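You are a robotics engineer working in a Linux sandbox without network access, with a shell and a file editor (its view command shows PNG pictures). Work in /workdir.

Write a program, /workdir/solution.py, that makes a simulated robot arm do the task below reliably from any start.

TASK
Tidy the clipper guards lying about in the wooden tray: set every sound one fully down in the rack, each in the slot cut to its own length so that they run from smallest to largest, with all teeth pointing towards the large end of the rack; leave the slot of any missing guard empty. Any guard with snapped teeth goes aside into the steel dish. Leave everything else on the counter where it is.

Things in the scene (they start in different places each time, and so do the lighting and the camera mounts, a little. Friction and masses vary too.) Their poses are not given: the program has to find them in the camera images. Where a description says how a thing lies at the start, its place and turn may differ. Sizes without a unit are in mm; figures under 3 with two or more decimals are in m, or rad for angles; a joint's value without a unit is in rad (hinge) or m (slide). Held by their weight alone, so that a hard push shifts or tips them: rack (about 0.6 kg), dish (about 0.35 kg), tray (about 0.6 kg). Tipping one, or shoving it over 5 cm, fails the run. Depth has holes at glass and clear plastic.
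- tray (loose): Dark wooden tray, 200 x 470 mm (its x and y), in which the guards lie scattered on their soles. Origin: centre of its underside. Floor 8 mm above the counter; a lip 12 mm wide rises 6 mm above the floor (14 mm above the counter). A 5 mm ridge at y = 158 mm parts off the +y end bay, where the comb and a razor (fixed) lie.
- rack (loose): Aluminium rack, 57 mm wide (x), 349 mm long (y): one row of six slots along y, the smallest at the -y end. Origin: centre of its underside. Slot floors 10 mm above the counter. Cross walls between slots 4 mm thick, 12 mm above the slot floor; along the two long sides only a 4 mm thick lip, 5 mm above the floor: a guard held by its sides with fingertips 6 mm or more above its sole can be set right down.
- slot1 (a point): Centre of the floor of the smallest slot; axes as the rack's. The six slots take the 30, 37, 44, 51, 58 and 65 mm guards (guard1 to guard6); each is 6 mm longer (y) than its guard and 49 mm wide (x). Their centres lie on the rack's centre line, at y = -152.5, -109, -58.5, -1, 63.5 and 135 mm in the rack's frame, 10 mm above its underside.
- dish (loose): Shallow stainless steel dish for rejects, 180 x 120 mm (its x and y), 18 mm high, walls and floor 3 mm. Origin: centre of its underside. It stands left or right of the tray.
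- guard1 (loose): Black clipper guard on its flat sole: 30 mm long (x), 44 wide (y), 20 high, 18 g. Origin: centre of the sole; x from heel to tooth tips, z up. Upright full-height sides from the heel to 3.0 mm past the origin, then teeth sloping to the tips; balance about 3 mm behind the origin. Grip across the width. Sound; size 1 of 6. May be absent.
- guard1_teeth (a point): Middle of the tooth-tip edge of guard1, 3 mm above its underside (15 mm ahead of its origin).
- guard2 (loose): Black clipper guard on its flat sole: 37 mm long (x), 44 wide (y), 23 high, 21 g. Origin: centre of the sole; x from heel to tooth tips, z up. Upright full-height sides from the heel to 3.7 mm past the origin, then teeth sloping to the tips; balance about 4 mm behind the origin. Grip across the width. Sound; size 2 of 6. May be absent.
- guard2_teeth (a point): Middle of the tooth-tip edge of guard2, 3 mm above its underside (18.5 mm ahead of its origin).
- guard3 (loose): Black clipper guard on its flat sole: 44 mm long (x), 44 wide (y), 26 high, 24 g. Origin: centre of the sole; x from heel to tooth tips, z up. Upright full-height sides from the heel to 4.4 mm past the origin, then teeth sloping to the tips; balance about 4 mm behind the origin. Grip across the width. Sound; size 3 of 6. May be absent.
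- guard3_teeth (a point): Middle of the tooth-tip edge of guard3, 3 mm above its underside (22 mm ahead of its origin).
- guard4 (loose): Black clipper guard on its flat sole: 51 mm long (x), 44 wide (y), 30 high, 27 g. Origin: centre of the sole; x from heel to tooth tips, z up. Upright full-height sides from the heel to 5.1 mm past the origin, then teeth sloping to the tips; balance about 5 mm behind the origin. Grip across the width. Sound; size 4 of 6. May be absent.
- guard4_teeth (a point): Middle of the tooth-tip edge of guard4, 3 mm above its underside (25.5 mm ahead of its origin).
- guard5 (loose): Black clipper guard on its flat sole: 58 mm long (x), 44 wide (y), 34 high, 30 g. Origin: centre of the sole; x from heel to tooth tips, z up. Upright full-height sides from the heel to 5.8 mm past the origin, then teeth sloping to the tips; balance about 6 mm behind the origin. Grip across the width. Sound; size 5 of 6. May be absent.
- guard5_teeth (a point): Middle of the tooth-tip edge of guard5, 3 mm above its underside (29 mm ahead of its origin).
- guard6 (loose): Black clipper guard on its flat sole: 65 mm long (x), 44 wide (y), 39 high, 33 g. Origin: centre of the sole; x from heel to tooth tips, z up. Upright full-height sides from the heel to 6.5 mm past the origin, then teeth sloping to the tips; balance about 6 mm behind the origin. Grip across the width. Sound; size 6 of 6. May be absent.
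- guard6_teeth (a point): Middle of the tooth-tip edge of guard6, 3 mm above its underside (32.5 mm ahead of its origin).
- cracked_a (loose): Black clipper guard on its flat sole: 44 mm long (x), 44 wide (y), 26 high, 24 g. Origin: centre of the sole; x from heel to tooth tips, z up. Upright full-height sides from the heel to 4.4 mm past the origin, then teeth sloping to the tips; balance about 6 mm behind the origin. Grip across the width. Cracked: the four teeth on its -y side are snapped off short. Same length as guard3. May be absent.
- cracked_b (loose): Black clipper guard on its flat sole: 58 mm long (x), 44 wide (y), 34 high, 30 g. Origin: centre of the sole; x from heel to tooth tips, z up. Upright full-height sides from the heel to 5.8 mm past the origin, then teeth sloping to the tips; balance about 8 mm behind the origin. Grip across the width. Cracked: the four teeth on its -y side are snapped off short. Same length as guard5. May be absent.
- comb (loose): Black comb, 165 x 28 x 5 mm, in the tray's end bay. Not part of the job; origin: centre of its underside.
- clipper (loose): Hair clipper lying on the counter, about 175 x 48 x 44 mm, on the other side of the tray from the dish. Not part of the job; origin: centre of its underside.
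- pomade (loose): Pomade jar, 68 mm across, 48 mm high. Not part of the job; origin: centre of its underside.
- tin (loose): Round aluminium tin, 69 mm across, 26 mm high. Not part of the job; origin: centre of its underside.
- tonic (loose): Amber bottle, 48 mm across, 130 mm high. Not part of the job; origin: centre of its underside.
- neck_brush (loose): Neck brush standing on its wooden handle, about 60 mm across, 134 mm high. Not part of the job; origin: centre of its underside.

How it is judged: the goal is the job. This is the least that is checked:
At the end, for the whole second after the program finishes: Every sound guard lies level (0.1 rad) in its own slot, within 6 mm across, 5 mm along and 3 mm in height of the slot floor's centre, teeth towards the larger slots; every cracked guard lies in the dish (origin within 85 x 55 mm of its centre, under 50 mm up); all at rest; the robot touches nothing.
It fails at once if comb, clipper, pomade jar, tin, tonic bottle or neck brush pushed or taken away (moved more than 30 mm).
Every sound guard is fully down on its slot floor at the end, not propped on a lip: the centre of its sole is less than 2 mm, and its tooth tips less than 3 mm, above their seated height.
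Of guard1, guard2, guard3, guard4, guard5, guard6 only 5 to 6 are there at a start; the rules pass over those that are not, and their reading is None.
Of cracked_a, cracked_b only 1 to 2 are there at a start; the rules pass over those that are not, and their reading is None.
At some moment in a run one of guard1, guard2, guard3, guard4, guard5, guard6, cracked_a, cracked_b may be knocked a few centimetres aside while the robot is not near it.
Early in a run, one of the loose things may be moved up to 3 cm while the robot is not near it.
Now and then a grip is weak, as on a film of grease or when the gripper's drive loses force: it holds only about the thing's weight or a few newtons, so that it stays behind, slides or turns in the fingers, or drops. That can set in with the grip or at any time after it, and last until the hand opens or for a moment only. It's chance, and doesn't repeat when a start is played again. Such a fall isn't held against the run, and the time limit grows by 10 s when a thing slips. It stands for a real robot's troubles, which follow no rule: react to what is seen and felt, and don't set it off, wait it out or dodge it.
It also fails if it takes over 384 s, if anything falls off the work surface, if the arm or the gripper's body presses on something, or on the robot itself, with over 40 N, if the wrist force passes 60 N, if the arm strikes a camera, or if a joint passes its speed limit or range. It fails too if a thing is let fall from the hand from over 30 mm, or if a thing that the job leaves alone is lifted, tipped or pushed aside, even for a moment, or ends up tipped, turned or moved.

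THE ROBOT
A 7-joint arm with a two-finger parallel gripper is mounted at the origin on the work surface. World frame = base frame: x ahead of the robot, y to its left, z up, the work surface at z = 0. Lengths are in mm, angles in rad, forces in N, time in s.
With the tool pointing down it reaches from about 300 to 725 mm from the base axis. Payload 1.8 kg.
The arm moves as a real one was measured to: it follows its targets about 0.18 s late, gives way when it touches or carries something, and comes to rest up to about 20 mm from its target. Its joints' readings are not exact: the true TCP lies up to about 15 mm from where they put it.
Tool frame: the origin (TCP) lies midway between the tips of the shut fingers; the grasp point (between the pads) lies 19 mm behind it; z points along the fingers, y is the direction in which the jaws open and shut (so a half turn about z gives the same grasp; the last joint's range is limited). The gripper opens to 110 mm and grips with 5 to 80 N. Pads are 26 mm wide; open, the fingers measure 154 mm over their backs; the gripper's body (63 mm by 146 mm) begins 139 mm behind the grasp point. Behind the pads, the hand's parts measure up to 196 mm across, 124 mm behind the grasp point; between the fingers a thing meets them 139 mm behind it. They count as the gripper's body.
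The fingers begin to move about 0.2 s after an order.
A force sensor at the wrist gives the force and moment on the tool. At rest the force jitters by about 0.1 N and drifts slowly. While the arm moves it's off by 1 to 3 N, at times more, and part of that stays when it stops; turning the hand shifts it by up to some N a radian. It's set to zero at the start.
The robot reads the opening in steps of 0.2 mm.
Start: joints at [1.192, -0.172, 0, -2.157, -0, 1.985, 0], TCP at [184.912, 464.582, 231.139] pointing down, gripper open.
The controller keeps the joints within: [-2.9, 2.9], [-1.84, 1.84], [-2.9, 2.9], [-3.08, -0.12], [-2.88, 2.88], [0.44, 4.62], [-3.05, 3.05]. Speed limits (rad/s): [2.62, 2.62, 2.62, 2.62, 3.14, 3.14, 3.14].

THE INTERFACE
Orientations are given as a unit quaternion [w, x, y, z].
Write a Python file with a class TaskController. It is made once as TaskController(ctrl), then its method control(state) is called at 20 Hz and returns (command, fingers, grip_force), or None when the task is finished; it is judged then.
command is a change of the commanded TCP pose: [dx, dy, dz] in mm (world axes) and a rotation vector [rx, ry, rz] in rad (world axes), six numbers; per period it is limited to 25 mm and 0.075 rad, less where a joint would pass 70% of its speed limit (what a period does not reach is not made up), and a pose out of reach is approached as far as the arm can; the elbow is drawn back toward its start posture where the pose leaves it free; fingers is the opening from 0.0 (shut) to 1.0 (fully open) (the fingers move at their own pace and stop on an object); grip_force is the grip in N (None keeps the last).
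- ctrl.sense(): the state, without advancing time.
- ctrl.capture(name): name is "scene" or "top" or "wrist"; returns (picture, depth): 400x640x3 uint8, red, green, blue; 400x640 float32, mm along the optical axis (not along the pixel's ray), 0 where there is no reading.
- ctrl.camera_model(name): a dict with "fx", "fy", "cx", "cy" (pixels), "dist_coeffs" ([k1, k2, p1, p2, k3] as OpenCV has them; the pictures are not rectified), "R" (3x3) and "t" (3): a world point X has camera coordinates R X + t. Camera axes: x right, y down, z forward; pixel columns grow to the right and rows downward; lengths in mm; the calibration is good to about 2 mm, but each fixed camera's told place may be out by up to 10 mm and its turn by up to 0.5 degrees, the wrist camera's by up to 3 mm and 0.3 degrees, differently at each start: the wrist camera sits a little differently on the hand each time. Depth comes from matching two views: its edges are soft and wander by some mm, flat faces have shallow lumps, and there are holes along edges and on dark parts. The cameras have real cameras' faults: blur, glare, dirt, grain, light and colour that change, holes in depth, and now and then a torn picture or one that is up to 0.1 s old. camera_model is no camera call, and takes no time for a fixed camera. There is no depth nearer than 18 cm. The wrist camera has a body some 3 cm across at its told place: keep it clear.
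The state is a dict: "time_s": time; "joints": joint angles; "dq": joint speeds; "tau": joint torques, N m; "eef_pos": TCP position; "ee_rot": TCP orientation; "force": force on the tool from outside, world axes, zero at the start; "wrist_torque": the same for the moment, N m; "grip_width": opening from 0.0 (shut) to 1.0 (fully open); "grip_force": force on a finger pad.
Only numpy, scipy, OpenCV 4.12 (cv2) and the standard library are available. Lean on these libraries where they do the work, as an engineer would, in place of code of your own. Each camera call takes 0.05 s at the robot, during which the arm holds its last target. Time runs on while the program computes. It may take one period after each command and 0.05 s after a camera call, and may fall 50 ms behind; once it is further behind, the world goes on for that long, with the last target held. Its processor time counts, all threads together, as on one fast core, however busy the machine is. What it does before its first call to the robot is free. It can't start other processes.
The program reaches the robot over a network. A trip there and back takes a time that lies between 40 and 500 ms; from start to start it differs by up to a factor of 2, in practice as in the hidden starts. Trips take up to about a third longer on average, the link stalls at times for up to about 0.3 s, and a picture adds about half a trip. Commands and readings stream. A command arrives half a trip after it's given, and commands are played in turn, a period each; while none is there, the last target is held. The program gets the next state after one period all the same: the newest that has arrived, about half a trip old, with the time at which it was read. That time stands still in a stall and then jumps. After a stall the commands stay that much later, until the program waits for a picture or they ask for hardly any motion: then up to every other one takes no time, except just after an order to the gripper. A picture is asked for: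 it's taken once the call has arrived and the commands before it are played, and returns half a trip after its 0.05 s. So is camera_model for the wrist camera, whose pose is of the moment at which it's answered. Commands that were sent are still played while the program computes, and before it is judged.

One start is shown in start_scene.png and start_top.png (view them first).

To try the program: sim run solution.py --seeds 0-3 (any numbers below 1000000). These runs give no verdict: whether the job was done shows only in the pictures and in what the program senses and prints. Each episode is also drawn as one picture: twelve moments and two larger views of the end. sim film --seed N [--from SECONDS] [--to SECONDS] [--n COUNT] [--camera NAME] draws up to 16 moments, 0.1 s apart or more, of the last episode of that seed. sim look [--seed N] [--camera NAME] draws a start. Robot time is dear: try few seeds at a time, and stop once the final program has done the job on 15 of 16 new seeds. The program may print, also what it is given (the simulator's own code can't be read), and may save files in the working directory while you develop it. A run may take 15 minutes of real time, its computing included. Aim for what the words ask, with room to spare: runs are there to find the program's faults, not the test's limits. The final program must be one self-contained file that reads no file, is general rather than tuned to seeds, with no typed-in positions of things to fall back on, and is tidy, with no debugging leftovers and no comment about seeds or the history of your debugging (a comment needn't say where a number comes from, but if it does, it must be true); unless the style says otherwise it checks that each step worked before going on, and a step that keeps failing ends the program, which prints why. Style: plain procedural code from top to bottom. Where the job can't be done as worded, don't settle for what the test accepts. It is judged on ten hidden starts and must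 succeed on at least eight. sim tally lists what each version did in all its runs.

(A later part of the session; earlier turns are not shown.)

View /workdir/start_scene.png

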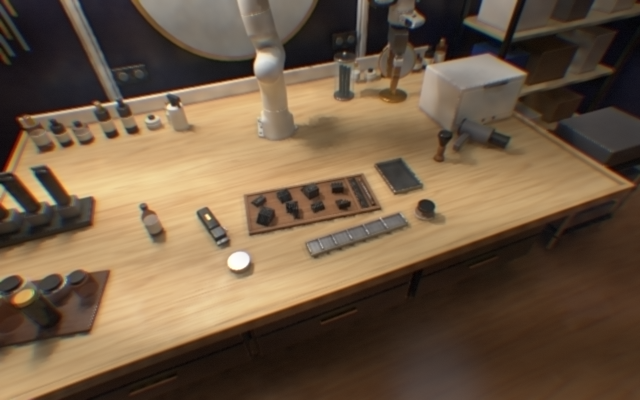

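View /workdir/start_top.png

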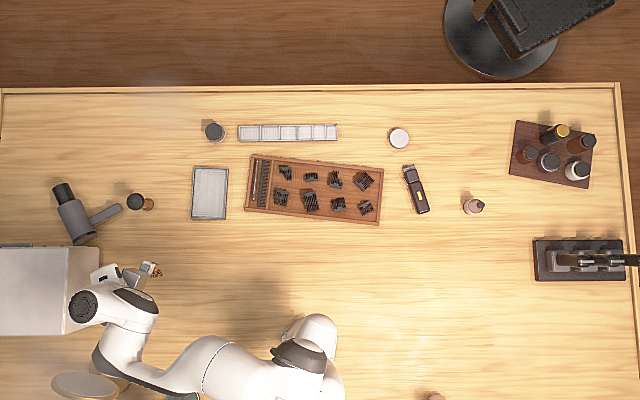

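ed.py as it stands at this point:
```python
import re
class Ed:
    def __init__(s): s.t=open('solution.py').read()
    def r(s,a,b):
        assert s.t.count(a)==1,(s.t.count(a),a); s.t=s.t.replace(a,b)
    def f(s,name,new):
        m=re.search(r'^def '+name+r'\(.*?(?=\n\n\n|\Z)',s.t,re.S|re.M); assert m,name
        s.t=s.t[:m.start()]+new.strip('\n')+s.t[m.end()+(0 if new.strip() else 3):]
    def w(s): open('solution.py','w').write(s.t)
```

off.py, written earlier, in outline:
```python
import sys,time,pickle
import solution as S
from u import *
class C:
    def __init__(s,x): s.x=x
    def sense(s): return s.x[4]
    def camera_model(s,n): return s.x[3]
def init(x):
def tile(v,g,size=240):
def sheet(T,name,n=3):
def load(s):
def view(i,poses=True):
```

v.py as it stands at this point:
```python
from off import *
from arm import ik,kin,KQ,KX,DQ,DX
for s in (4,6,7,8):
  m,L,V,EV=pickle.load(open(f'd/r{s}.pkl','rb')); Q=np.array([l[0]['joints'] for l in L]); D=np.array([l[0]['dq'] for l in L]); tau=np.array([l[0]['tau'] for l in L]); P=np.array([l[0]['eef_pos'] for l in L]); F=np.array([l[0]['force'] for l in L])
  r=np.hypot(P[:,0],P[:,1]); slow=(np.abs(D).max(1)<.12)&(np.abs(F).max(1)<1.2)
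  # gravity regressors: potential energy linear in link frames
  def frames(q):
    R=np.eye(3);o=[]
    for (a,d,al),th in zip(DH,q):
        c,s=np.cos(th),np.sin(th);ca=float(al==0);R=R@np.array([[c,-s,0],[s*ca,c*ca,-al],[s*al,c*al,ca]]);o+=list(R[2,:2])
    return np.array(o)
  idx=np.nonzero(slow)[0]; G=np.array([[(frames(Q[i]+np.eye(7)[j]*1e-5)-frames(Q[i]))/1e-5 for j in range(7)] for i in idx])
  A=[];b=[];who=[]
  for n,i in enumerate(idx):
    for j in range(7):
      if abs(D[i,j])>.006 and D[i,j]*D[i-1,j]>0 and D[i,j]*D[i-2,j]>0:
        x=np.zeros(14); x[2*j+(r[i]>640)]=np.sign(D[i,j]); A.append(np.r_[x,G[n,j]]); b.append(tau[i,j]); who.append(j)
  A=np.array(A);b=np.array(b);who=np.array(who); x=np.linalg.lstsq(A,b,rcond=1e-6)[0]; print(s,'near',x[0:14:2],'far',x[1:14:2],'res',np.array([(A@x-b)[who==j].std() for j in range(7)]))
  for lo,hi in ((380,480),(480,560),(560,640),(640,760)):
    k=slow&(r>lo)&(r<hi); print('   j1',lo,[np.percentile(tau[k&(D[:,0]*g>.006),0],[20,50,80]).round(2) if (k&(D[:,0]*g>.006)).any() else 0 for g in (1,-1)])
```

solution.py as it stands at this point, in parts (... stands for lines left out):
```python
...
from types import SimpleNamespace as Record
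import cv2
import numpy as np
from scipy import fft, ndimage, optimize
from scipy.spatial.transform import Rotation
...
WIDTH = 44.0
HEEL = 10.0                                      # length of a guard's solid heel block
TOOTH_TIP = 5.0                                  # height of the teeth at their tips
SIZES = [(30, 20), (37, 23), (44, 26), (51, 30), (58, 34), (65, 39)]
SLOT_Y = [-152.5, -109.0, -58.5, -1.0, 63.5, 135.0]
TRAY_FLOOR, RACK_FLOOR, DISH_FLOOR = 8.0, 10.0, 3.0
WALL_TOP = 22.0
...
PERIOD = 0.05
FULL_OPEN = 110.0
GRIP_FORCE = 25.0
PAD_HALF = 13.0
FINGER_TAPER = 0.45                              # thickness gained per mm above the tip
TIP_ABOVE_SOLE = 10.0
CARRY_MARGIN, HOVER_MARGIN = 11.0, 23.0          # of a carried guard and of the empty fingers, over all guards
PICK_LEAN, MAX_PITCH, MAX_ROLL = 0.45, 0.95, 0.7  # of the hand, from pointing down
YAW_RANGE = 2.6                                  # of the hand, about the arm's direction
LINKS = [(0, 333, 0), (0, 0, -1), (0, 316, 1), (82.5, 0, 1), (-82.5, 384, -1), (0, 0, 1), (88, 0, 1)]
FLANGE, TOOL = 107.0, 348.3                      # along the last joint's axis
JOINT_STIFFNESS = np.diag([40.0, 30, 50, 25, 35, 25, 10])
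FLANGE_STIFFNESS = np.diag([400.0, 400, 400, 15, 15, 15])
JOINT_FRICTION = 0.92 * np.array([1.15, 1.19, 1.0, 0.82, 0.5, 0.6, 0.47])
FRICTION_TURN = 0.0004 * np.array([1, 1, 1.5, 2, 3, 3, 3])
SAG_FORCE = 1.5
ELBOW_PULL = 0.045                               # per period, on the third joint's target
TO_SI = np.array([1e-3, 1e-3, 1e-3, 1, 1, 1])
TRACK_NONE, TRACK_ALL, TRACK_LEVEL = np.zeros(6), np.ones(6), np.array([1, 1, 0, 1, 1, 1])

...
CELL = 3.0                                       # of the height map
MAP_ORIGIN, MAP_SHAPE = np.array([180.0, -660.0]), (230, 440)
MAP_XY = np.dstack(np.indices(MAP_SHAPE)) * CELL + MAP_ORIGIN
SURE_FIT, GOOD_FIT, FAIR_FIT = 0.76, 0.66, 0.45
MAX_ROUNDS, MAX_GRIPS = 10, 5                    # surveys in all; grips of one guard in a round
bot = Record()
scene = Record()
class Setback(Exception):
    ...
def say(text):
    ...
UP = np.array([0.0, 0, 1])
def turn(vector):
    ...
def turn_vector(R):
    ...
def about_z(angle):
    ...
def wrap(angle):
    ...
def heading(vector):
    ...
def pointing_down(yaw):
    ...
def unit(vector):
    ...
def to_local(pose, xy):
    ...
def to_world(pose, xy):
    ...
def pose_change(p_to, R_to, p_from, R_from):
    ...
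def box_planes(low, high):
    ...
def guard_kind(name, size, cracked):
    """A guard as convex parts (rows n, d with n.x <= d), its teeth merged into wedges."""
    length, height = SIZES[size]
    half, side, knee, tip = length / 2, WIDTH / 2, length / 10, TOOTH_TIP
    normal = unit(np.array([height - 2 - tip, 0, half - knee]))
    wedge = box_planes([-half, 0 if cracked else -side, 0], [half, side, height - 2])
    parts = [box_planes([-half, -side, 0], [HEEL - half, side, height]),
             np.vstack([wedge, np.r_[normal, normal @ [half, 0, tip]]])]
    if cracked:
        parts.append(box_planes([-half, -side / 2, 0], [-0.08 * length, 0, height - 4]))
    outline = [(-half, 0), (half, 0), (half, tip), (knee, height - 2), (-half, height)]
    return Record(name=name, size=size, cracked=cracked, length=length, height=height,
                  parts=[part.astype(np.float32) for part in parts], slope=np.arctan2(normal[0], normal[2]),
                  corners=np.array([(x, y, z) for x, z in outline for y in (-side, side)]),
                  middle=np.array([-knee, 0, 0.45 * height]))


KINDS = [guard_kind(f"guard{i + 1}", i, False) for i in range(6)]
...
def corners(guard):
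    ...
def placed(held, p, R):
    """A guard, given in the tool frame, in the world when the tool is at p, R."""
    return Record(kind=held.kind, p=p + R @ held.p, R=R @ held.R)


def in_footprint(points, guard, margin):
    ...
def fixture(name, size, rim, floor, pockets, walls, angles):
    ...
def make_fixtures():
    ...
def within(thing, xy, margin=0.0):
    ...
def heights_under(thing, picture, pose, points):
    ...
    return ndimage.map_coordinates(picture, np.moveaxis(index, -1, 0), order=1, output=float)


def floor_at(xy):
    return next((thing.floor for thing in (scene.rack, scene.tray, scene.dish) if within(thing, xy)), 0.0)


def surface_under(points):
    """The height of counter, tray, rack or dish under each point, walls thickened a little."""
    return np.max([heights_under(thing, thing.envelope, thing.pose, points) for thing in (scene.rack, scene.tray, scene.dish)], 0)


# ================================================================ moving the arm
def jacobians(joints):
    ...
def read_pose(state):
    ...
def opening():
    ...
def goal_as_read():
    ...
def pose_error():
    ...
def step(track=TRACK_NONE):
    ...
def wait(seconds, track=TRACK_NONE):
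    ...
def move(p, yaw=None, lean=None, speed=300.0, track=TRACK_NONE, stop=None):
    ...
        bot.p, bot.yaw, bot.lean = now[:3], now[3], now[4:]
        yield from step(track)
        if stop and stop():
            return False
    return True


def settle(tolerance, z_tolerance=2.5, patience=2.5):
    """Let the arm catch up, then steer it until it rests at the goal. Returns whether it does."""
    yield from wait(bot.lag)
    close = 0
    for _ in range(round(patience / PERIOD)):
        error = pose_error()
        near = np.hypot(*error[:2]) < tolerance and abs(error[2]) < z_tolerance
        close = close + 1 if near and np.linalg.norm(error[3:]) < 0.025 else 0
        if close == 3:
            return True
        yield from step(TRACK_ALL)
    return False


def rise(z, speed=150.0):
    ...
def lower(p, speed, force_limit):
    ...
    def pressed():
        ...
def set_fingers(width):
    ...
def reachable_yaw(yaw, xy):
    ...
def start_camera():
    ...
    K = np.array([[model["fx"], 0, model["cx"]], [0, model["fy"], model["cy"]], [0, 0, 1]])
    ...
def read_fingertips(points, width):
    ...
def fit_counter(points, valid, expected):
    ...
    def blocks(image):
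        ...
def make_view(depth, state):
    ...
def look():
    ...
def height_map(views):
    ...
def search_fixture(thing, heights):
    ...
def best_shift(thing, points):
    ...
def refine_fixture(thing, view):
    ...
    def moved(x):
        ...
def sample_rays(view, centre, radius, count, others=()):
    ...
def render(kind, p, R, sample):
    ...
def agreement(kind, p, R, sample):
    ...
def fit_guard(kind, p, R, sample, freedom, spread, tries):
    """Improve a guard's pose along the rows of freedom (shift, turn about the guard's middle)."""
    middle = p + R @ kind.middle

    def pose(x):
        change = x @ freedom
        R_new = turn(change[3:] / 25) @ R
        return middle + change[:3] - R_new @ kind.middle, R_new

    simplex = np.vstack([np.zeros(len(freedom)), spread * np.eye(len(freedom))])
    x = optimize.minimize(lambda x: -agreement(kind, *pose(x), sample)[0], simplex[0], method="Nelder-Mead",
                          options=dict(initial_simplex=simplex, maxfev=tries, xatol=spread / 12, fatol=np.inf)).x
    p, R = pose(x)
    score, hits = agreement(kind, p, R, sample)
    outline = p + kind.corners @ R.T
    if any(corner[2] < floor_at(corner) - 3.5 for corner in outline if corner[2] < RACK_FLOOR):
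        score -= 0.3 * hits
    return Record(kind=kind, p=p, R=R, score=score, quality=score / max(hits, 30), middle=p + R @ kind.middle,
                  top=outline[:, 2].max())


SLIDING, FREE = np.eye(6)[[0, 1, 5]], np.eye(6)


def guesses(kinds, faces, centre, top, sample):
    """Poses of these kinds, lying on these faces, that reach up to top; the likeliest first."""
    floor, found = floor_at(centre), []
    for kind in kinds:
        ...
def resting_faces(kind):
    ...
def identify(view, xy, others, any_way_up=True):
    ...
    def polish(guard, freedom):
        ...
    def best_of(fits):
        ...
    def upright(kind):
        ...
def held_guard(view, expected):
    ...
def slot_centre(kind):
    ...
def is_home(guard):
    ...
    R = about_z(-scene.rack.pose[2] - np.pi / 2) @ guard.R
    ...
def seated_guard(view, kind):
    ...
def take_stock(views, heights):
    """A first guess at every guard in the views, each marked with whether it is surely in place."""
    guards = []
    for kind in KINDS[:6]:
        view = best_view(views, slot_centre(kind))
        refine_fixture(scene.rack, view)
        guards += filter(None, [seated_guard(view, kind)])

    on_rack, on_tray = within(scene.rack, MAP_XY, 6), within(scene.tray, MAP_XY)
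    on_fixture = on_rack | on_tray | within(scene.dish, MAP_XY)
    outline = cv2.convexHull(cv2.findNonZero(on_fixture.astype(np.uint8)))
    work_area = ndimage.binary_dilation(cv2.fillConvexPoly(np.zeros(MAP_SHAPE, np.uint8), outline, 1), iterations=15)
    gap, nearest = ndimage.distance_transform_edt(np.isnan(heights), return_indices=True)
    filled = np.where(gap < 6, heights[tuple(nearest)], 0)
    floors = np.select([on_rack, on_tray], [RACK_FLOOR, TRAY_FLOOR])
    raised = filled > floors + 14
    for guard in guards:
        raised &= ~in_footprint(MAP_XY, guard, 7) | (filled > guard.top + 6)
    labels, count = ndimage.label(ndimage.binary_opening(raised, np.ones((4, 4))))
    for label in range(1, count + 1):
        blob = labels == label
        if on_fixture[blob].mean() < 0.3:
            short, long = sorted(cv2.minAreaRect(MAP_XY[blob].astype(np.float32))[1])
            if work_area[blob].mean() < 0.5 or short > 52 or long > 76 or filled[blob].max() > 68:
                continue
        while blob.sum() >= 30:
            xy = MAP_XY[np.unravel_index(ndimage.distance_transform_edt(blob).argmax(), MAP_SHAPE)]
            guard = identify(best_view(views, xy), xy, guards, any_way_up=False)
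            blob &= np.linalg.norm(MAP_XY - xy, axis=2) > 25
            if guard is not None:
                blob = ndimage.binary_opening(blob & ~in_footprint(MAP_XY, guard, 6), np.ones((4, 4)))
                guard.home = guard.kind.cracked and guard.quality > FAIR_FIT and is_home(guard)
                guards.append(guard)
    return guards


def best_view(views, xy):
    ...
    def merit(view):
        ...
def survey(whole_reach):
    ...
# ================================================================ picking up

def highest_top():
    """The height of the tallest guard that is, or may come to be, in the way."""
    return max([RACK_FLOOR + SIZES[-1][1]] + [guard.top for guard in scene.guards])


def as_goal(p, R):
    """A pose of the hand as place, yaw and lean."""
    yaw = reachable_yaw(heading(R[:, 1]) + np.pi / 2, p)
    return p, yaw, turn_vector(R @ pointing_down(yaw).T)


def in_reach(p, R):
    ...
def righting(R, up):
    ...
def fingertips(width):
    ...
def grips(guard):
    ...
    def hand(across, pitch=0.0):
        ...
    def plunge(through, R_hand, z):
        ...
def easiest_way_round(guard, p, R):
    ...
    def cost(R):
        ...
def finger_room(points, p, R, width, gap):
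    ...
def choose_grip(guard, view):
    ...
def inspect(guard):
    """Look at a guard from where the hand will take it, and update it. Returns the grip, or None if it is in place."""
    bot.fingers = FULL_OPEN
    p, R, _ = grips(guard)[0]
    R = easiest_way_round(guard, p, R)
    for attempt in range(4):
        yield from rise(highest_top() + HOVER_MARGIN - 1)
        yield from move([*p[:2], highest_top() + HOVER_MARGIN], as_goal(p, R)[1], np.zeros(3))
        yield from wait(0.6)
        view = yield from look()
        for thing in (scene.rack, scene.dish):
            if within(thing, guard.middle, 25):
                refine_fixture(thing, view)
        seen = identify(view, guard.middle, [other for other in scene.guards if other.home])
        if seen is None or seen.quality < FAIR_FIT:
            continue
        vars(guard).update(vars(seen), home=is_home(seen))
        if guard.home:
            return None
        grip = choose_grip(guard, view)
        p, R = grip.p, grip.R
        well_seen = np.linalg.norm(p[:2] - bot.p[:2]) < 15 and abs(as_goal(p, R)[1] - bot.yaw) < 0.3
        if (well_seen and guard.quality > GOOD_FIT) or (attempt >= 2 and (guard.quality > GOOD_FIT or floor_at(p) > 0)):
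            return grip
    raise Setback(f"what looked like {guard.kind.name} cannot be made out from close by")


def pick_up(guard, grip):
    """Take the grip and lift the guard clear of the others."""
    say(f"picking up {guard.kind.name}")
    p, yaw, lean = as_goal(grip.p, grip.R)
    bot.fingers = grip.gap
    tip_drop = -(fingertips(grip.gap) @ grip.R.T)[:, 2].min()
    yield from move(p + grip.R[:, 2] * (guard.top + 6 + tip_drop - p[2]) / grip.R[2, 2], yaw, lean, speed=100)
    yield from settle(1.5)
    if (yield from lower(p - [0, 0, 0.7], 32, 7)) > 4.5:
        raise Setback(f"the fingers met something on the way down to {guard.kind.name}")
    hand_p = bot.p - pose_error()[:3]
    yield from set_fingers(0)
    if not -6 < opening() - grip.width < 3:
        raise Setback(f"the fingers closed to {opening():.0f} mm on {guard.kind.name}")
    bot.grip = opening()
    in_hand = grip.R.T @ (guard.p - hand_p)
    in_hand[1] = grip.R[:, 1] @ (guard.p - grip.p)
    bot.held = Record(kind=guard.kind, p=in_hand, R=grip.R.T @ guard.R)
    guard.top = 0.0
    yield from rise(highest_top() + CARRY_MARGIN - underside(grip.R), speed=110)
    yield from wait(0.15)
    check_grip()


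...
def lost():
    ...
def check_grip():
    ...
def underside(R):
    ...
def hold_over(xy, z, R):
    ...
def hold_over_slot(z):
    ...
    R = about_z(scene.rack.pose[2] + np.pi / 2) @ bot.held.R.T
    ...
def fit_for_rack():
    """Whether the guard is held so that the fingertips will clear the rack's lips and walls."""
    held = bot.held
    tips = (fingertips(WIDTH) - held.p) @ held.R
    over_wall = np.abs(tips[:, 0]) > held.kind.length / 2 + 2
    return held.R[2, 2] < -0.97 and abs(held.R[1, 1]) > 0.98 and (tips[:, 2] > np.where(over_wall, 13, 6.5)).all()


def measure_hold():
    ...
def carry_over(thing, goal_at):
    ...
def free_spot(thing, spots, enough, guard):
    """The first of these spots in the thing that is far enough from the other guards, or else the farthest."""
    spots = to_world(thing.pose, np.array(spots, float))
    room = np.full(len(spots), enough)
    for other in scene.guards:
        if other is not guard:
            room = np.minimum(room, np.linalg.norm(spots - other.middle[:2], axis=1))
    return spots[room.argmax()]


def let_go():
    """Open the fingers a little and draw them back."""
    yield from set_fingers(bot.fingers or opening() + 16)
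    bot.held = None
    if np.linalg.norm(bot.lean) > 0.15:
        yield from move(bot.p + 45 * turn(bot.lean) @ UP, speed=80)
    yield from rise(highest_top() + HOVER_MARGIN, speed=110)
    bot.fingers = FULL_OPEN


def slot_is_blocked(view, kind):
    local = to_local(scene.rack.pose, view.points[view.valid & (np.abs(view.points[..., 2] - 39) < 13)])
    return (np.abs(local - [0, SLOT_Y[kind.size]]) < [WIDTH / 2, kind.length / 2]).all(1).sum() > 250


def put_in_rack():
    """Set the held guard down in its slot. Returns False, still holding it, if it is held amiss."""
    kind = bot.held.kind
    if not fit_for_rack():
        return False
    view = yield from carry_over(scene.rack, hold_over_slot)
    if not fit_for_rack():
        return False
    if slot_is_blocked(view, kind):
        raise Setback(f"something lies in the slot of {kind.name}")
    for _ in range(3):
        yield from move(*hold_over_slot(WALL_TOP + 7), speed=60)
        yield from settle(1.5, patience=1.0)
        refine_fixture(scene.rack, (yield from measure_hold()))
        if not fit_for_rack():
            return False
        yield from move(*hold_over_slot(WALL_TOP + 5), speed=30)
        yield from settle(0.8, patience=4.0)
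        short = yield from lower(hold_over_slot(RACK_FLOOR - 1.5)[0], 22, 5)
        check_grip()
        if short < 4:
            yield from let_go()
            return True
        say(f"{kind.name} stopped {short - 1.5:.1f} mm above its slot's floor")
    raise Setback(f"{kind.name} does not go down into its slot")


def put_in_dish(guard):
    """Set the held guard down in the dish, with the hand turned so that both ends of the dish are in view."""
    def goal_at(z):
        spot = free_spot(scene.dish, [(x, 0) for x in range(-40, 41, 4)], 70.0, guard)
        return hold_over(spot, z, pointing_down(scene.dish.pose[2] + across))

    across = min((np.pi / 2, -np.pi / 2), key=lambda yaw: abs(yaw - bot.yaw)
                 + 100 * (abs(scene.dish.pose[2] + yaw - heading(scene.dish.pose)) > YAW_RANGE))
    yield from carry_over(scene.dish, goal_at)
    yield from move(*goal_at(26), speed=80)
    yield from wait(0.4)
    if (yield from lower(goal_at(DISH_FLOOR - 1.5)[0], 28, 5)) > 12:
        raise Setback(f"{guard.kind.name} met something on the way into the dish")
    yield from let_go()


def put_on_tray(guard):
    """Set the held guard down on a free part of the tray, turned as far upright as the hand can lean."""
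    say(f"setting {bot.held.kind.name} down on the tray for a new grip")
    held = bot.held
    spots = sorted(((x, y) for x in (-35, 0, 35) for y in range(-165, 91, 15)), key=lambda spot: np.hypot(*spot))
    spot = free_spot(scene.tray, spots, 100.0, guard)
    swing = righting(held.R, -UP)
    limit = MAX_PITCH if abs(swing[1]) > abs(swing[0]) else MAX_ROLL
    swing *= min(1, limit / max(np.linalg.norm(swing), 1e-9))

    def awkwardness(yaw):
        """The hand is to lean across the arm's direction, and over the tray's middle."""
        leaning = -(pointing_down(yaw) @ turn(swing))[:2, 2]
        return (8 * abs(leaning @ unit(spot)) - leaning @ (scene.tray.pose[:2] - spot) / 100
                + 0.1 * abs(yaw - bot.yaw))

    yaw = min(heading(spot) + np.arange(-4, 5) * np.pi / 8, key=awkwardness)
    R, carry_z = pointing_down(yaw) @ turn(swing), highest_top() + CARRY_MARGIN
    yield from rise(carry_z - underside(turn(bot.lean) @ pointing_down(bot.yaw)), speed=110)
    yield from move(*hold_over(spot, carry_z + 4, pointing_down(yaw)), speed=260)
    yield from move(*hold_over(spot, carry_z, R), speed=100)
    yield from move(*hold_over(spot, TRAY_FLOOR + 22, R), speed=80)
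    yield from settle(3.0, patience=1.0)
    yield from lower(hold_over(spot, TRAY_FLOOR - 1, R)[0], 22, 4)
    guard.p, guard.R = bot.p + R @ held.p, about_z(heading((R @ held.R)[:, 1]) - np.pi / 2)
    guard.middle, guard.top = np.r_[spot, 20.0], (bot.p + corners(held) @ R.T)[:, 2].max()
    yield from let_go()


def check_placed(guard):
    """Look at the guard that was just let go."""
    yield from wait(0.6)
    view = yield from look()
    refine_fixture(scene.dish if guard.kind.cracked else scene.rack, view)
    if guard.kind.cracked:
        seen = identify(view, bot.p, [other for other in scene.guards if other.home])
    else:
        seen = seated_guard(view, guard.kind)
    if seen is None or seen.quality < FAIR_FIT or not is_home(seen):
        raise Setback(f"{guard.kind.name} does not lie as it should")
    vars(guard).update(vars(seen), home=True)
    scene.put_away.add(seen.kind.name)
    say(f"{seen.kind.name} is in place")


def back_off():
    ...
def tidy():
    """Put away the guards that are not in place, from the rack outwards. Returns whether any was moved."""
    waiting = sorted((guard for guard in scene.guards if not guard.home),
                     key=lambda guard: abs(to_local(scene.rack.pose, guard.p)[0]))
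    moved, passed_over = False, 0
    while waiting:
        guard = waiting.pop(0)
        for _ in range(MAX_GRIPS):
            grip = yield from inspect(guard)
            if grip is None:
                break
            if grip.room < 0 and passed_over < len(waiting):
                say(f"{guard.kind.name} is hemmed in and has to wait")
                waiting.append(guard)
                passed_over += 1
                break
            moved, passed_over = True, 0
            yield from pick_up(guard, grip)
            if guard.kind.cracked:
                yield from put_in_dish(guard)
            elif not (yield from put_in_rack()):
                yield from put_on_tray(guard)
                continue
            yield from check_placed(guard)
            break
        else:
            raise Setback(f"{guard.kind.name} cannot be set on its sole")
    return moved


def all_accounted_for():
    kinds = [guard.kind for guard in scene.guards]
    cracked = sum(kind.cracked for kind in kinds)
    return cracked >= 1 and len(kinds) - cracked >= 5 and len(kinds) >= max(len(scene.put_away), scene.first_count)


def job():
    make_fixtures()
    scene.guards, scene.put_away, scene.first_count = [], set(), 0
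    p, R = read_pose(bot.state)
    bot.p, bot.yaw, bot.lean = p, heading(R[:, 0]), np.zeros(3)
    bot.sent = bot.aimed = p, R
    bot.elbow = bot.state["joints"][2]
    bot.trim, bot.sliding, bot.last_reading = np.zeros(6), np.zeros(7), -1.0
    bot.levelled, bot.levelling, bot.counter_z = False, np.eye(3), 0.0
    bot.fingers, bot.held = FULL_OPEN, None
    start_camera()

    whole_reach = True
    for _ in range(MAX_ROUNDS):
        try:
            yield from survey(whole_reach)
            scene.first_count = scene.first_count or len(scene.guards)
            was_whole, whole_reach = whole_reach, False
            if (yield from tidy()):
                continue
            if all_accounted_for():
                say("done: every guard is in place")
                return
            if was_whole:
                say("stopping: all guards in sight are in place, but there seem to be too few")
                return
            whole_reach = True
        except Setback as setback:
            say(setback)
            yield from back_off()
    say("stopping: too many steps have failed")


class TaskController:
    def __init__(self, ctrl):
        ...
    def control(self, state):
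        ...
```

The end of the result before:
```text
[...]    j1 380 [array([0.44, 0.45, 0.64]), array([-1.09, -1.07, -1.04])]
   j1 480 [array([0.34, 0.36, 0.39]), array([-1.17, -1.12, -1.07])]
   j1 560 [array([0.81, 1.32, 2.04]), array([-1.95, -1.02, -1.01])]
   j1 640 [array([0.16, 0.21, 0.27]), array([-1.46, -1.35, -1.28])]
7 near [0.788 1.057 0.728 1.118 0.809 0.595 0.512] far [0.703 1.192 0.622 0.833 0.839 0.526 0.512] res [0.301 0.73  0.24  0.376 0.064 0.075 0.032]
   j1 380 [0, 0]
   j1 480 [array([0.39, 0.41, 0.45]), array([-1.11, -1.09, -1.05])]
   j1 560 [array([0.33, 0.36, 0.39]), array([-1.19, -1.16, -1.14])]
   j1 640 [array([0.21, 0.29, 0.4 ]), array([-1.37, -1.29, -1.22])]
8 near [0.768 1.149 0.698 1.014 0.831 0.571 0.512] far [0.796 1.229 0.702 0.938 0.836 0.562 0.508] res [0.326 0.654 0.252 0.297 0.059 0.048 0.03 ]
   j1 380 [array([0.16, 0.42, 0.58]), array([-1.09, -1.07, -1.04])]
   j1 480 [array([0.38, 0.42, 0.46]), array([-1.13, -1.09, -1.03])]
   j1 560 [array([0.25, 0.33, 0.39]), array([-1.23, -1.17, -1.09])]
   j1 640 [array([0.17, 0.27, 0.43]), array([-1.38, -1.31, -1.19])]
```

```bash
cd /workdir; export OMP_NUM_THREADS=1 OPENBLAS_NUM_THREADS=1; sed -i 's/A.append(np.r_\[x,G\[n,j\]\])/A.append(np.r_[x,G[n,j],np.eye(7)[j],np.eye(7)[j]*Q[i,1],np.eye(7)[j]*Q[i,3],np.eye(7)[j]*Q[i,0],np.eye(7)[j]*Q[i,2]])/; s/^  for lo,hi.*/  for lo,hi in ():/' v.py; python3 v.py
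```

```text
4 near [0.826 1.245 0.722 1.055 0.858 0.558 0.507] far [0.765 1.324 0.6   1.021 0.849 0.544 0.519] res [0.213 0.637 0.183 0.343 0.066 0.059 0.062]
6 near [0.785 1.174 0.617 1.104 0.903 0.551 0.523] far [0.731 1.343 0.512 1.004 0.899 0.549 0.508] res [0.267 0.682 0.209 0.372 0.074 0.091 0.026]
7 near [0.805 1.136 0.823 1.06  0.8   0.578 0.511] far [0.835 1.221 0.558 0.986 0.895 0.537 0.505] res [0.281 0.67  0.227 0.353 0.09  0.083 0.032]
8 near [0.861 1.206 0.7   0.984 0.862 0.572 0.511] far [0.807 1.258 0.589 0.996 0.822 0.554 0.509] res [0.312 0.622 0.246 0.275 0.075 0.054 0.034]
```

```bash
cd /workdir; export OMP_NUM_THREADS=1 OPENBLAS_NUM_THREADS=1; python3 - <<'E'
from ed import Ed
e=Ed()
e.r("[1.15, 1.19, 1.0, 0.82, 0.5, 0.6, 0.47]","[0.77, 1.2, 0.62, 1.0, 0.85, 0.55, 0.51]")
e.r("middle=np.array([-knee, 0, 0.45 * height]))","middle=np.array([-0.17 * length, 4, 0.45 * height] if cracked else [-knee, 0, 0.45 * height]))")
e.r("""    outline = p + kind.corners @ R.T
    if any(corner[2] < floor_at(corner) - 3.5 for corner in outline if corner[2] < RACK_FLOOR):
        score -= 0.3 * hits
    return Record(kind=kind, p=p, R=R, score=score, quality=score / max(hits, 30), middle=p + R @ kind.middle,
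                  top=outline[:, 2].max())""","""    return Record(kind=kind, p=p, R=R, score=score, quality=score / max(hits, 30), middle=p + R @ kind.middle,
                  top=(p + kind.corners @ R.T)[:, 2].max())


def credit(guard):
    \"\"\"A fit's score, marked down if the guard would be sunk into what it lies on, or would float.\"\"\"
    points = corners(guard)
    sunk = any(point[2] < floor_at(point) - 3.5 for point in points if point[2] < RACK_FLOOR)
    on_edges = (points[:, None] + np.linspace(0, 1, 8)[:, None, None, None] * (points - points[:, None])).reshape(-1, 3)
    floating = (on_edges[:, 2] - surface_under(on_edges)).min() > 4
    return guard.score * (0.6 if sunk or floating else 1)""")
e.f("identify",'''
def identify(view, xy, others, hint=None, any_way_up=True):
    """The kind and pose that best fit what lies at or near xy, apart from the other guards; None if nothing does.

    Guards on their soles are tried first, beginning with the pose of hint.
    """
    centre = np.r_[xy[:2], 25.0]
    wide = sample_rays(view, centre, 100, 9000, others)
    high = wide.points[(wide.raised == 1) & (wide.points[:, 2] > floor_at(xy) + 12) & (wide.points[:, 2] < view.p[2] - 8)]
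    high = high[in_work_area(high) | (np.linalg.norm(high[:, :2] - centre[:2], axis=1) < 35)]
    if len(high) < 25:
        return None
    centre[:2] = high[np.argsort(np.linalg.norm(high[:, :2] - centre[:2], axis=1))[20], :2]
    for radius in (25, 25, 27, 29):
        near = high[np.linalg.norm(high[:, :2] - centre[:2], axis=1) < radius]
        centre[:2] = near[:, :2].mean(0)
    top, floor = np.percentile(near[:, 2], 95) - 0.4, floor_at(centre)
    rough, fine = sample_rays(view, centre, 54, 900, others), sample_rays(view, centre, 54, 4500, others)

    def polish(guard, freedom):
        return fit_guard(guard.kind, guard.p, guard.R, fine, freedom, 1.5, 35 * len(freedom))

    def best_of(starts, freedom, tries):
        fits = sorted((fit_guard(*start, rough, freedom, 4, tries) for start in starts), key=credit)
        return max((polish(fit, freedom) for fit in fits[-3:]), key=credit)

    def upright(kinds, count):
        return [start for kind in kinds
                for start in guesses([kind], lambda kind: [np.eye(3)], centre, floor + kind.height, rough)[:count]]

    misses = np.array([abs(top - floor - kind.height) for kind in KINDS])
    likely = [kind for kind, miss in zip(KINDS, misses) if miss < misses.min() + 2.5]
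    starts = upright(likely, 4)
    if hint is not None:
        R = about_z(heading(hint.R[:, 1]) - np.pi / 2)
        starts += [(kind, np.r_[hint.middle[:2] - R[:2] @ kind.middle, floor], R) for kind in KINDS]
    guard = best_of(starts, SLIDING, 45)
    if not any_way_up:
        guard.top = max(guard.top, top)
        return guard
    if guard.quality < SURE_FIT:
        guard = max(guard, best_of(upright(KINDS, 3), SLIDING, 45), key=credit)
    starts = guesses(KINDS, resting_faces, centre, top, rough)[:14] if guard.quality < SURE_FIT else []
    if starts:
        tumbled = best_of(starts, FREE, 130)
        tumbled = max((fit_guard(kind, tumbled.middle - tumbled.R @ kind.middle, tumbled.R, fine, FREE, 2, 150)
                       for kind in KINDS if abs(kind.size - tumbled.kind.size) <= 1), key=credit)
        if credit(tumbled) > 1.1 * credit(guard):
            return tumbled
    return polish(guard, FREE) if within(scene.rack, guard.p, 25) else guard
''')
e.r('''def surface_under(''','''def in_work_area(points):
    """Which points lie over tray, rack or dish, or between tray and rack; not over the tray's end bay."""
    in_tray, in_rack = to_local(scene.tray.pose, points), to_local(scene.rack.pose, points)
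    between = (in_tray[..., 0] * to_local(scene.tray.pose, scene.rack.pose)[0] > 0) & (np.abs(in_rack[..., 1]) < 175)
    between &= in_rack[..., 0] * to_local(scene.rack.pose, scene.tray.pose)[0] > 0
    in_bay = within(scene.tray, points) & (in_tray[..., 1] > 165)
    return (between | within(scene.tray, points) | within(scene.rack, points, 10) | within(scene.dish, points)) & ~in_bay


def surface_under(''')
e.r("""    on_rack, on_tray = within(scene.rack, MAP_XY, 6), within(scene.tray, MAP_XY)
    on_fixture = on_rack | on_tray | within(scene.dish, MAP_XY)
    outline = cv2.convexHull(cv2.findNonZero(on_fixture.astype(np.uint8)))
    work_area = ndimage.binary_dilation(cv2.fillConvexPoly(np.zeros(MAP_SHAPE, np.uint8), outline, 1), iterations=15)
""","""    work_area = in_work_area(MAP_XY)
    outline = cv2.convexHull(cv2.findNonZero(work_area.astype(np.uint8)))
    nearby = ndimage.binary_dilation(cv2.fillConvexPoly(np.zeros(MAP_SHAPE, np.uint8), outline, 1), iterations=15)
""")
e.r("""    floors = np.select([on_rack, on_tray], [RACK_FLOOR, TRAY_FLOOR])
    raised = filled > floors + 14
""","""    on_rack, on_tray = within(scene.rack, MAP_XY, 6), within(scene.tray, MAP_XY)
    raised = filled > np.select([on_tray & ~work_area, on_rack, on_tray], [TRAY_FLOOR + 8, RACK_FLOOR, TRAY_FLOOR]) + 10.5
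""")
e.r("if on_fixture[blob].mean() < 0.3:\n","if work_area[blob].mean() < 0.3:\n            # Out here, only what has a guard's size is worth a closer look.\n")
e.r("if work_area[blob].mean() < 0.5 or short > 52 or long > 76","if nearby[blob].mean() < 0.5 or short > 54 or long > 78")
e.r("        seen = identify(view, guard.middle, [other for other in scene.guards if other.home])\n        if seen is None or seen.quality < FAIR_FIT:\n            continue\n","""        seen = identify(view, guard.middle, other_guards(guard), guard)
        if seen is None:
            break
        if seen.quality < FAIR_FIT:
            guard.middle = p = seen.middle
            continue
""")
e.r("""        seen = identify(view, bot.p, [other for other in scene.guards if other.home])
""","""        seen = identify(view, guard.middle, other_guards(guard), guard)
""")
e.r('''def as_goal(''','''def other_guards(guard):
    return [other for other in scene.guards if other is not guard]


def as_goal(''')
e.r("""    for other in scene.guards:
        if other is not guard:
            room = np.minimum(room, np.linalg.norm(spots - other.middle[:2], axis=1))""","""    for other in other_guards(guard):
        room = np.minimum(room, np.linalg.norm(spots - other.middle[:2], axis=1))""")
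e.r("""    return Record(kind=held.kind, p=p + R @ held.p, R=R @ held.R)""","""    guard = Record(kind=held.kind, p=p + R @ held.p, R=R @ held.R)
    guard.middle, guard.top = guard.p + guard.R @ guard.kind.middle, corners(guard)[:, 2].max()
    return guard""")
e.r('''def let_go():
    """Open the fingers a little and draw them back."""
''','''def let_go(guard=None):
    """Open the fingers a little and draw them back, noting where the guard was left."""
    if guard is not None:
        vars(guard).update(vars(placed(bot.held, bot.p, turn(bot.lean) @ pointing_down(bot.yaw))))
''')
e.r("def put_in_rack():","def put_in_rack(guard):");e.r("(yield from put_in_rack())","(yield from put_in_rack(guard))")
e.r("            yield from let_go()\n            return True","            yield from let_go(guard)\n            return True")
e.r("""into the dish")
    yield from let_go()""","""into the dish")
    yield from let_go(guard)""")
e.r("""    guard.p, guard.R = bot.p + R @ held.p, about_z(heading((R @ held.R)[:, 1]) - np.pi / 2)
    guard.middle, guard.top = np.r_[spot, 20.0], (bot.p + corners(held) @ R.T)[:, 2].max()
    yield from let_go()""","""    yield from let_go(guard)""")
e.r("    held = bot.held\n    spots =","    spots =");e.r("righting(held.R, -UP)","righting(bot.held.R, -UP)")
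e.r("""    hand_p = bot.p - pose_error()[:3]
""","""    if np.linalg.norm(pose_error()[:3]) > 2.2:
        yield from settle(1.5, 1.5, patience=1.5, delay=0)
    hand_p = bot.p - pose_error()[:3]
""")
e.r("def settle(tolerance, z_tolerance=2.5, patience=2.5):","def settle(tolerance, z_tolerance=2.5, patience=2.5, delay=1):")
e.r("    yield from wait(bot.lag)\n    close = 0","    yield from wait(delay * bot.lag)\n    close = 0")
e.r("patience=1.5, delay=0)","patience=1.5, catch_up=False)");e.r("patience=2.5, delay=1)","patience=2.5, catch_up=True)");e.r("    yield from wait(delay * bot.lag)\n","    if catch_up:\n        yield from wait(bot.lag)\n")
e.r("(attempt >= 2 and (guard.quality > GOOD_FIT or floor_at(p) > 0))","(attempt >= 2 and (guard.quality > SURE_FIT or in_work_area(p)))")
e.r("if (well_seen and guard.quality > GOOD_FIT) or","if (well_seen and guard.quality > SURE_FIT - 0.06 * in_work_area(p)) or")
e.w()
E
cat > v.py <<'E'
from off import *
for s in (4,6,7,8):
  L,V,EV=load(s)
  vs=[view(i) for i in range(5)]; H=S.height_map(vs)
  for th in (S.scene.tray,S.scene.rack,S.scene.dish): th.pose=S.search_fixture(th,H); S.refine_fixture(th,S.best_view(vs,th.pose))
  t=time.time(); G=S.take_stock(vs,H); print(s,[(g.kind.name,round(float(g.quality),2)) for g in G],round(time.time()-t,1))
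  ts=[]
  for e in EV:
    if e[0]!='id' or not e[2] or V[e[1]][1]['eef_pos'][2]>130: continue
    v=view(e[1]); n,p,R,q=e[2]; t=time.time(); g=S.identify(v,p[:2]+[3,-4],[]); ts.append(time.time()-t)
    if g is None or g.kind.name!=n or np.linalg.norm(g.p-p)>1.5 or g.quality<.76: print('  ',e[1],n,p,round(q,2),'->',g and (g.kind.name,g.p,round(g.quality,2),g.R[2]))
  print('  t',np.round(np.percentile(ts,[50,100]),2),len(ts))
v=view(5); g=[g for g in G if g.p[0]>540 and g.p[1]<-130][0]; h=S.identify(v,g.middle,[o for o in G if o is not g],g); print(h.kind.name,h.p,h.quality)
E
python3 v.py
```

```text
4 [('guard4', 0.8), ('guard1', 0.73), ('guard3', 0.72), ('cracked_a', 0.71), ('cracked_b', 0.77), ('guard6', 0.57), ('guard5', 0.69), ('guard2', 0.71)] 3.4
  t [0.23 0.37] 16
6 [('guard5', 0.47), ('cracked_a', 0.85), ('guard4', 0.8), ('guard6', 0.79), ('guard2', 0.93), ('guard2', 0.85)] 2.4
  t [0.22 0.39] 12
7 [('guard2', 0.95), ('cracked_b', 0.82), ('guard2', 0.81), ('cracked_a', 0.71), ('guard5', 0.75), ('guard6', 0.75), ('guard4', 0.85), ('guard1', 0.75)] 2.7
  t [0.23 0.44] 15
8 [('cracked_b', 0.33), ('guard2', 0.92), ('guard1', 0.82), ('guard2', 0.71), ('guard5', 0.57), ('guard6', 0.84), ('guard4', 0.81), ('cracked_a', 0.63)] 3.0
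   16 guard3 [569.003 -53.9    44.743] 0.83 -> ('guard6', array([560.521, -58.935,   8.   ]), np.float64(0.91), array([0., 0., 1.]))
   23 cracked_a [ 573.499 -107.668    8.   ] 0.71 -> ('cracked_a', array([ 573.72 , -107.685,    8.   ]), np.float64(0.73), array([0., 0., 1.]))
   26 guard3 [ 370.906 -384.002    3.   ] 0.39 -> ('cracked_a', array([ 370.314, -383.882,    3.   ]), np.float64(0.78), array([0., 0., 1.]))
  t [0.33 2.44] 23
cracked_a [ 571.583 -109.059    8.   ] 0.7875091627349481
```

View /workdir/pics/film_13_7.png

```bash
cd /workdir; export OMP_NUM_THREADS=1 OPENBLAS_NUM_THREADS=1; python3 - <<'E'
from ed import Ed
e=Ed()
e.r("""    on_rack, on_tray = within(scene.rack, MAP_XY, 6), within(scene.tray, MAP_XY)
    raised = filled > np.select([on_tray & ~work_area, on_rack, on_tray], [TRAY_FLOOR + 8, RACK_FLOOR, TRAY_FLOOR]) + 10.5
""","""    end_bay = within(scene.tray, MAP_XY) & ~work_area
    raised = filled > np.maximum(surface_under(MAP_XY), 4) + np.where(end_bay, 18, 7.5)
""")
e.r("        while blob.sum() >= 30:\n","        while blob.sum() >= 45:\n            print('blob',blob.sum(),end=' ')\n")
e.r("short > 54 or long > 78","short > 56 or long > 80")
e.r("""        if seen is None:
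            break
        if seen.quality""","""        if seen is None:
            say(f"nothing lies where {guard.kind.name} seemed to")
            scene.guards, scene.changed = other_guards(guard), True
            return None
        if seen.quality""")
e.r("Returns the grip, or None if it is in place.","Returns the grip, if one is called for.")
e.r("from the rack outwards. Returns whether any was moved.","from the rack outwards.")
e.r("    moved, passed_over = False, 0\n","    passed_over = 0\n")
e.r("            moved, passed_over = True, 0\n","            scene.changed, passed_over = True, 0\n")
e.r("    return moved\n","")
e.r("""            scene.first_count = scene.first_count or len(scene.guards)
            was_whole, whole_reach = whole_reach, False
            if (yield from tidy()):
                continue""","""            was_whole, whole_reach, scene.changed = whole_reach, False, False
            yield from tidy()
            if scene.changed:
                continue""")
e.r("scene.guards, scene.put_away, scene.first_count = [], set(), 0","scene.guards, scene.handled = [], set()")
e.r("    scene.put_away.add(seen.kind.name)\n","")
e.r("""    say(f"picking up {guard.kind.name}")
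""","""    say(f"picking up {guard.kind.name}")
    if guard.R[2, 2] > 0.99 and guard.quality > SURE_FIT:
        scene.handled.add(guard.kind.name)
""")
e.r("max(len(scene.put_away), scene.first_count)","len(scene.handled)")
e.w()
E
cat > v.py <<'E'
from off import *
for s in (2,3,4,5,6,7,8):
  L,V,EV=load(s); hi=[i for i,v in enumerate(V) if v[1]['eef_pos'][2]>150]; groups=np.split(hi,np.nonzero(np.diff(hi)>1)[0]+1)
  for g in groups[:3]:
    vs=[view(i) for i in g[:5]]; H=S.height_map(vs)
    for th in (S.scene.tray,S.scene.rack,S.scene.dish):
        if th.pose is None or not S.refine_fixture(th,S.best_view(vs,th.pose)):
            th.pose=S.search_fixture(th,H); S.refine_fixture(th,S.best_view(vs,th.pose))
    G=S.take_stock(vs,H); print('\n  ',s,' '.join(g.kind.name+'*'*bool(g.home) for g in G))
E
python3 v.py; sed -i "/print('blob'/d" solution.py
```

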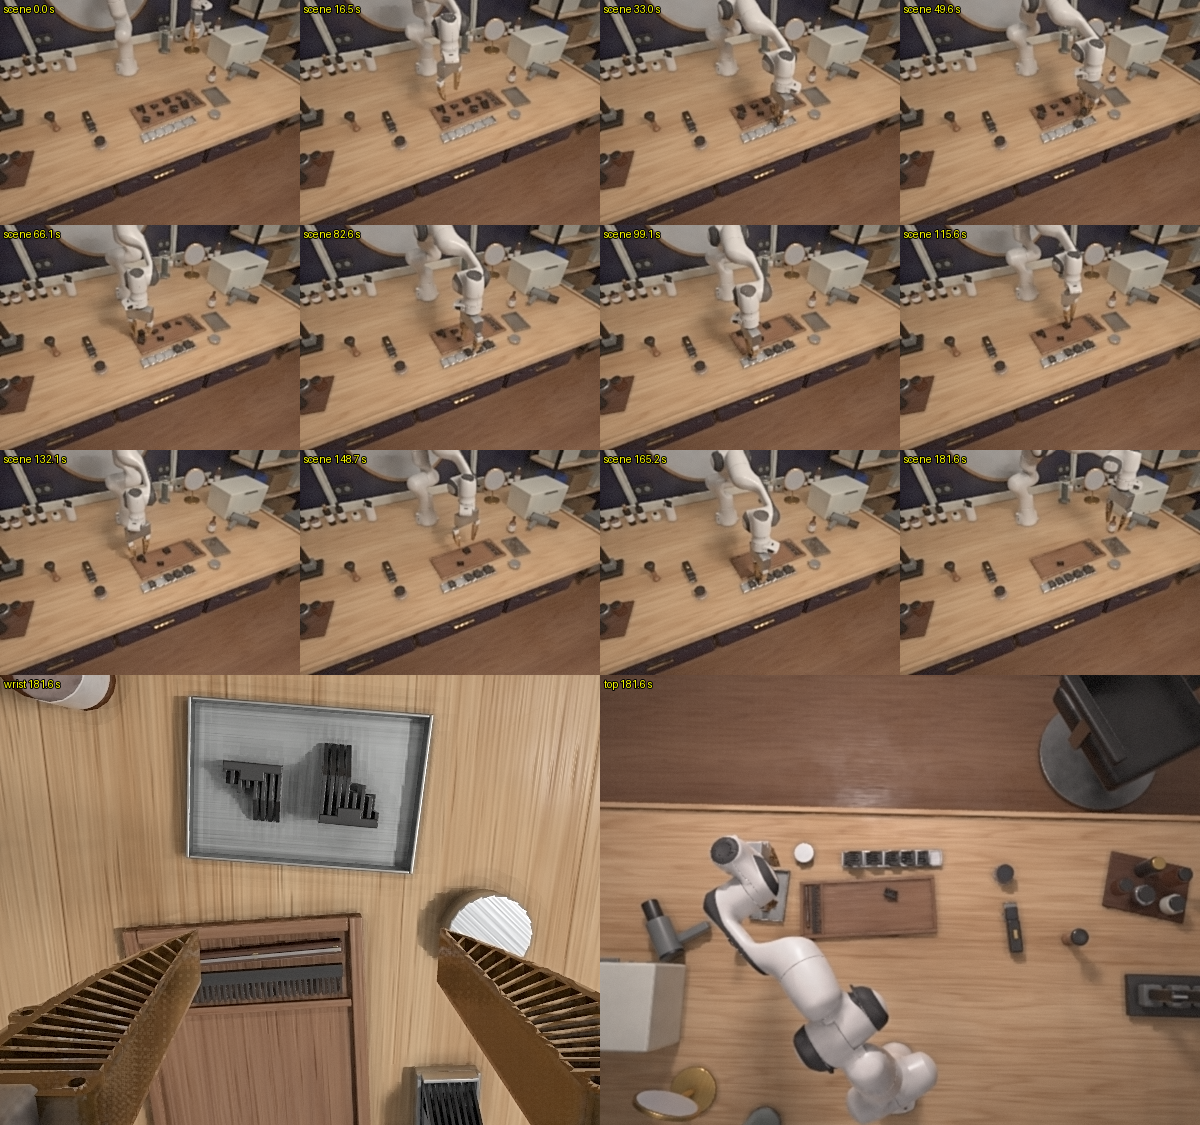

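```text
blob 274 blob 126 blob 249 blob 191 blob 140 blob 177 
   2 guard5 guard1 guard4 guard3 cracked_a guard2
blob 87 
   2 guard1* guard2* guard3* guard4* guard5* cracked_a*
blob 91 
   2 guard1* guard2* guard3* guard4* guard5* cracked_a*
blob 126 blob 124 blob 314 blob 288 blob 215 blob 202 blob 191 
   3 cracked_a guard1 guard6 guard5 guard4 guard3 cracked_b
blob 170 blob 132 
   3 guard1* guard3* guard4* guard5* guard6* cracked_b* cracked_a*
blob 222 blob 109 blob 181 blob 140 blob 187 blob 314 blob 284 blob 167 
   4 guard4 guard1 guard3 cracked_a cracked_b guard6 guard5 guard2
blob 116 blob 221 blob 117 
   4 guard2* guard3* guard4* guard5* guard6* guard1 cracked_b* cracked_a*
blob 217 blob 116 
   4 guard1* guard2* guard3* guard4* guard5* guard6* cracked_b* cracked_a*
blob 283 blob 332 blob 148 blob 199 blob 120 blob 237 blob 142 
   5 guard5 guard6 guard2 guard3 guard1 guard4 cracked_a
blob 146 
   5 guard1* guard2* guard3* guard4* guard5* guard6* cracked_a*
blob 283 blob 140 blob 247 blob 346 blob 186 blob 177 
   6 guard5 cracked_a guard4 guard6 guard2 guard2
blob 84 
   6 guard2* guard3* guard4* guard5* guard6* cracked_a*
blob 201 blob 170 blob 194 blob 144 blob 288 blob 354 blob 245 blob 94 
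   7 guard3 guard2 cracked_b cracked_a guard5 guard6 guard4 guard1
blob 121 blob 118 blob 191 
   7 guard2* guard3* guard4* guard5* guard6* cracked_a* guard1 cracked_b*
blob 187 blob 190 blob 117 blob 142 blob 305 blob 281 blob 258 blob 139 
   8 cracked_b guard2 guard1 guard2 guard6 guard5 guard4 cracked_a
blob 199 blob 192 blob 103 blob 139 blob 286 blob 245 blob 315 blob 159 
   8 guard3 cracked_b guard1 guard2 guard5 guard4 guard6 cracked_a
blob 165 blob 200 blob 177 blob 95 blob 132 blob 278 blob 239 
   8 guard6* cracked_a* cracked_b guard3 guard1 guard2 guard5 guard4
```

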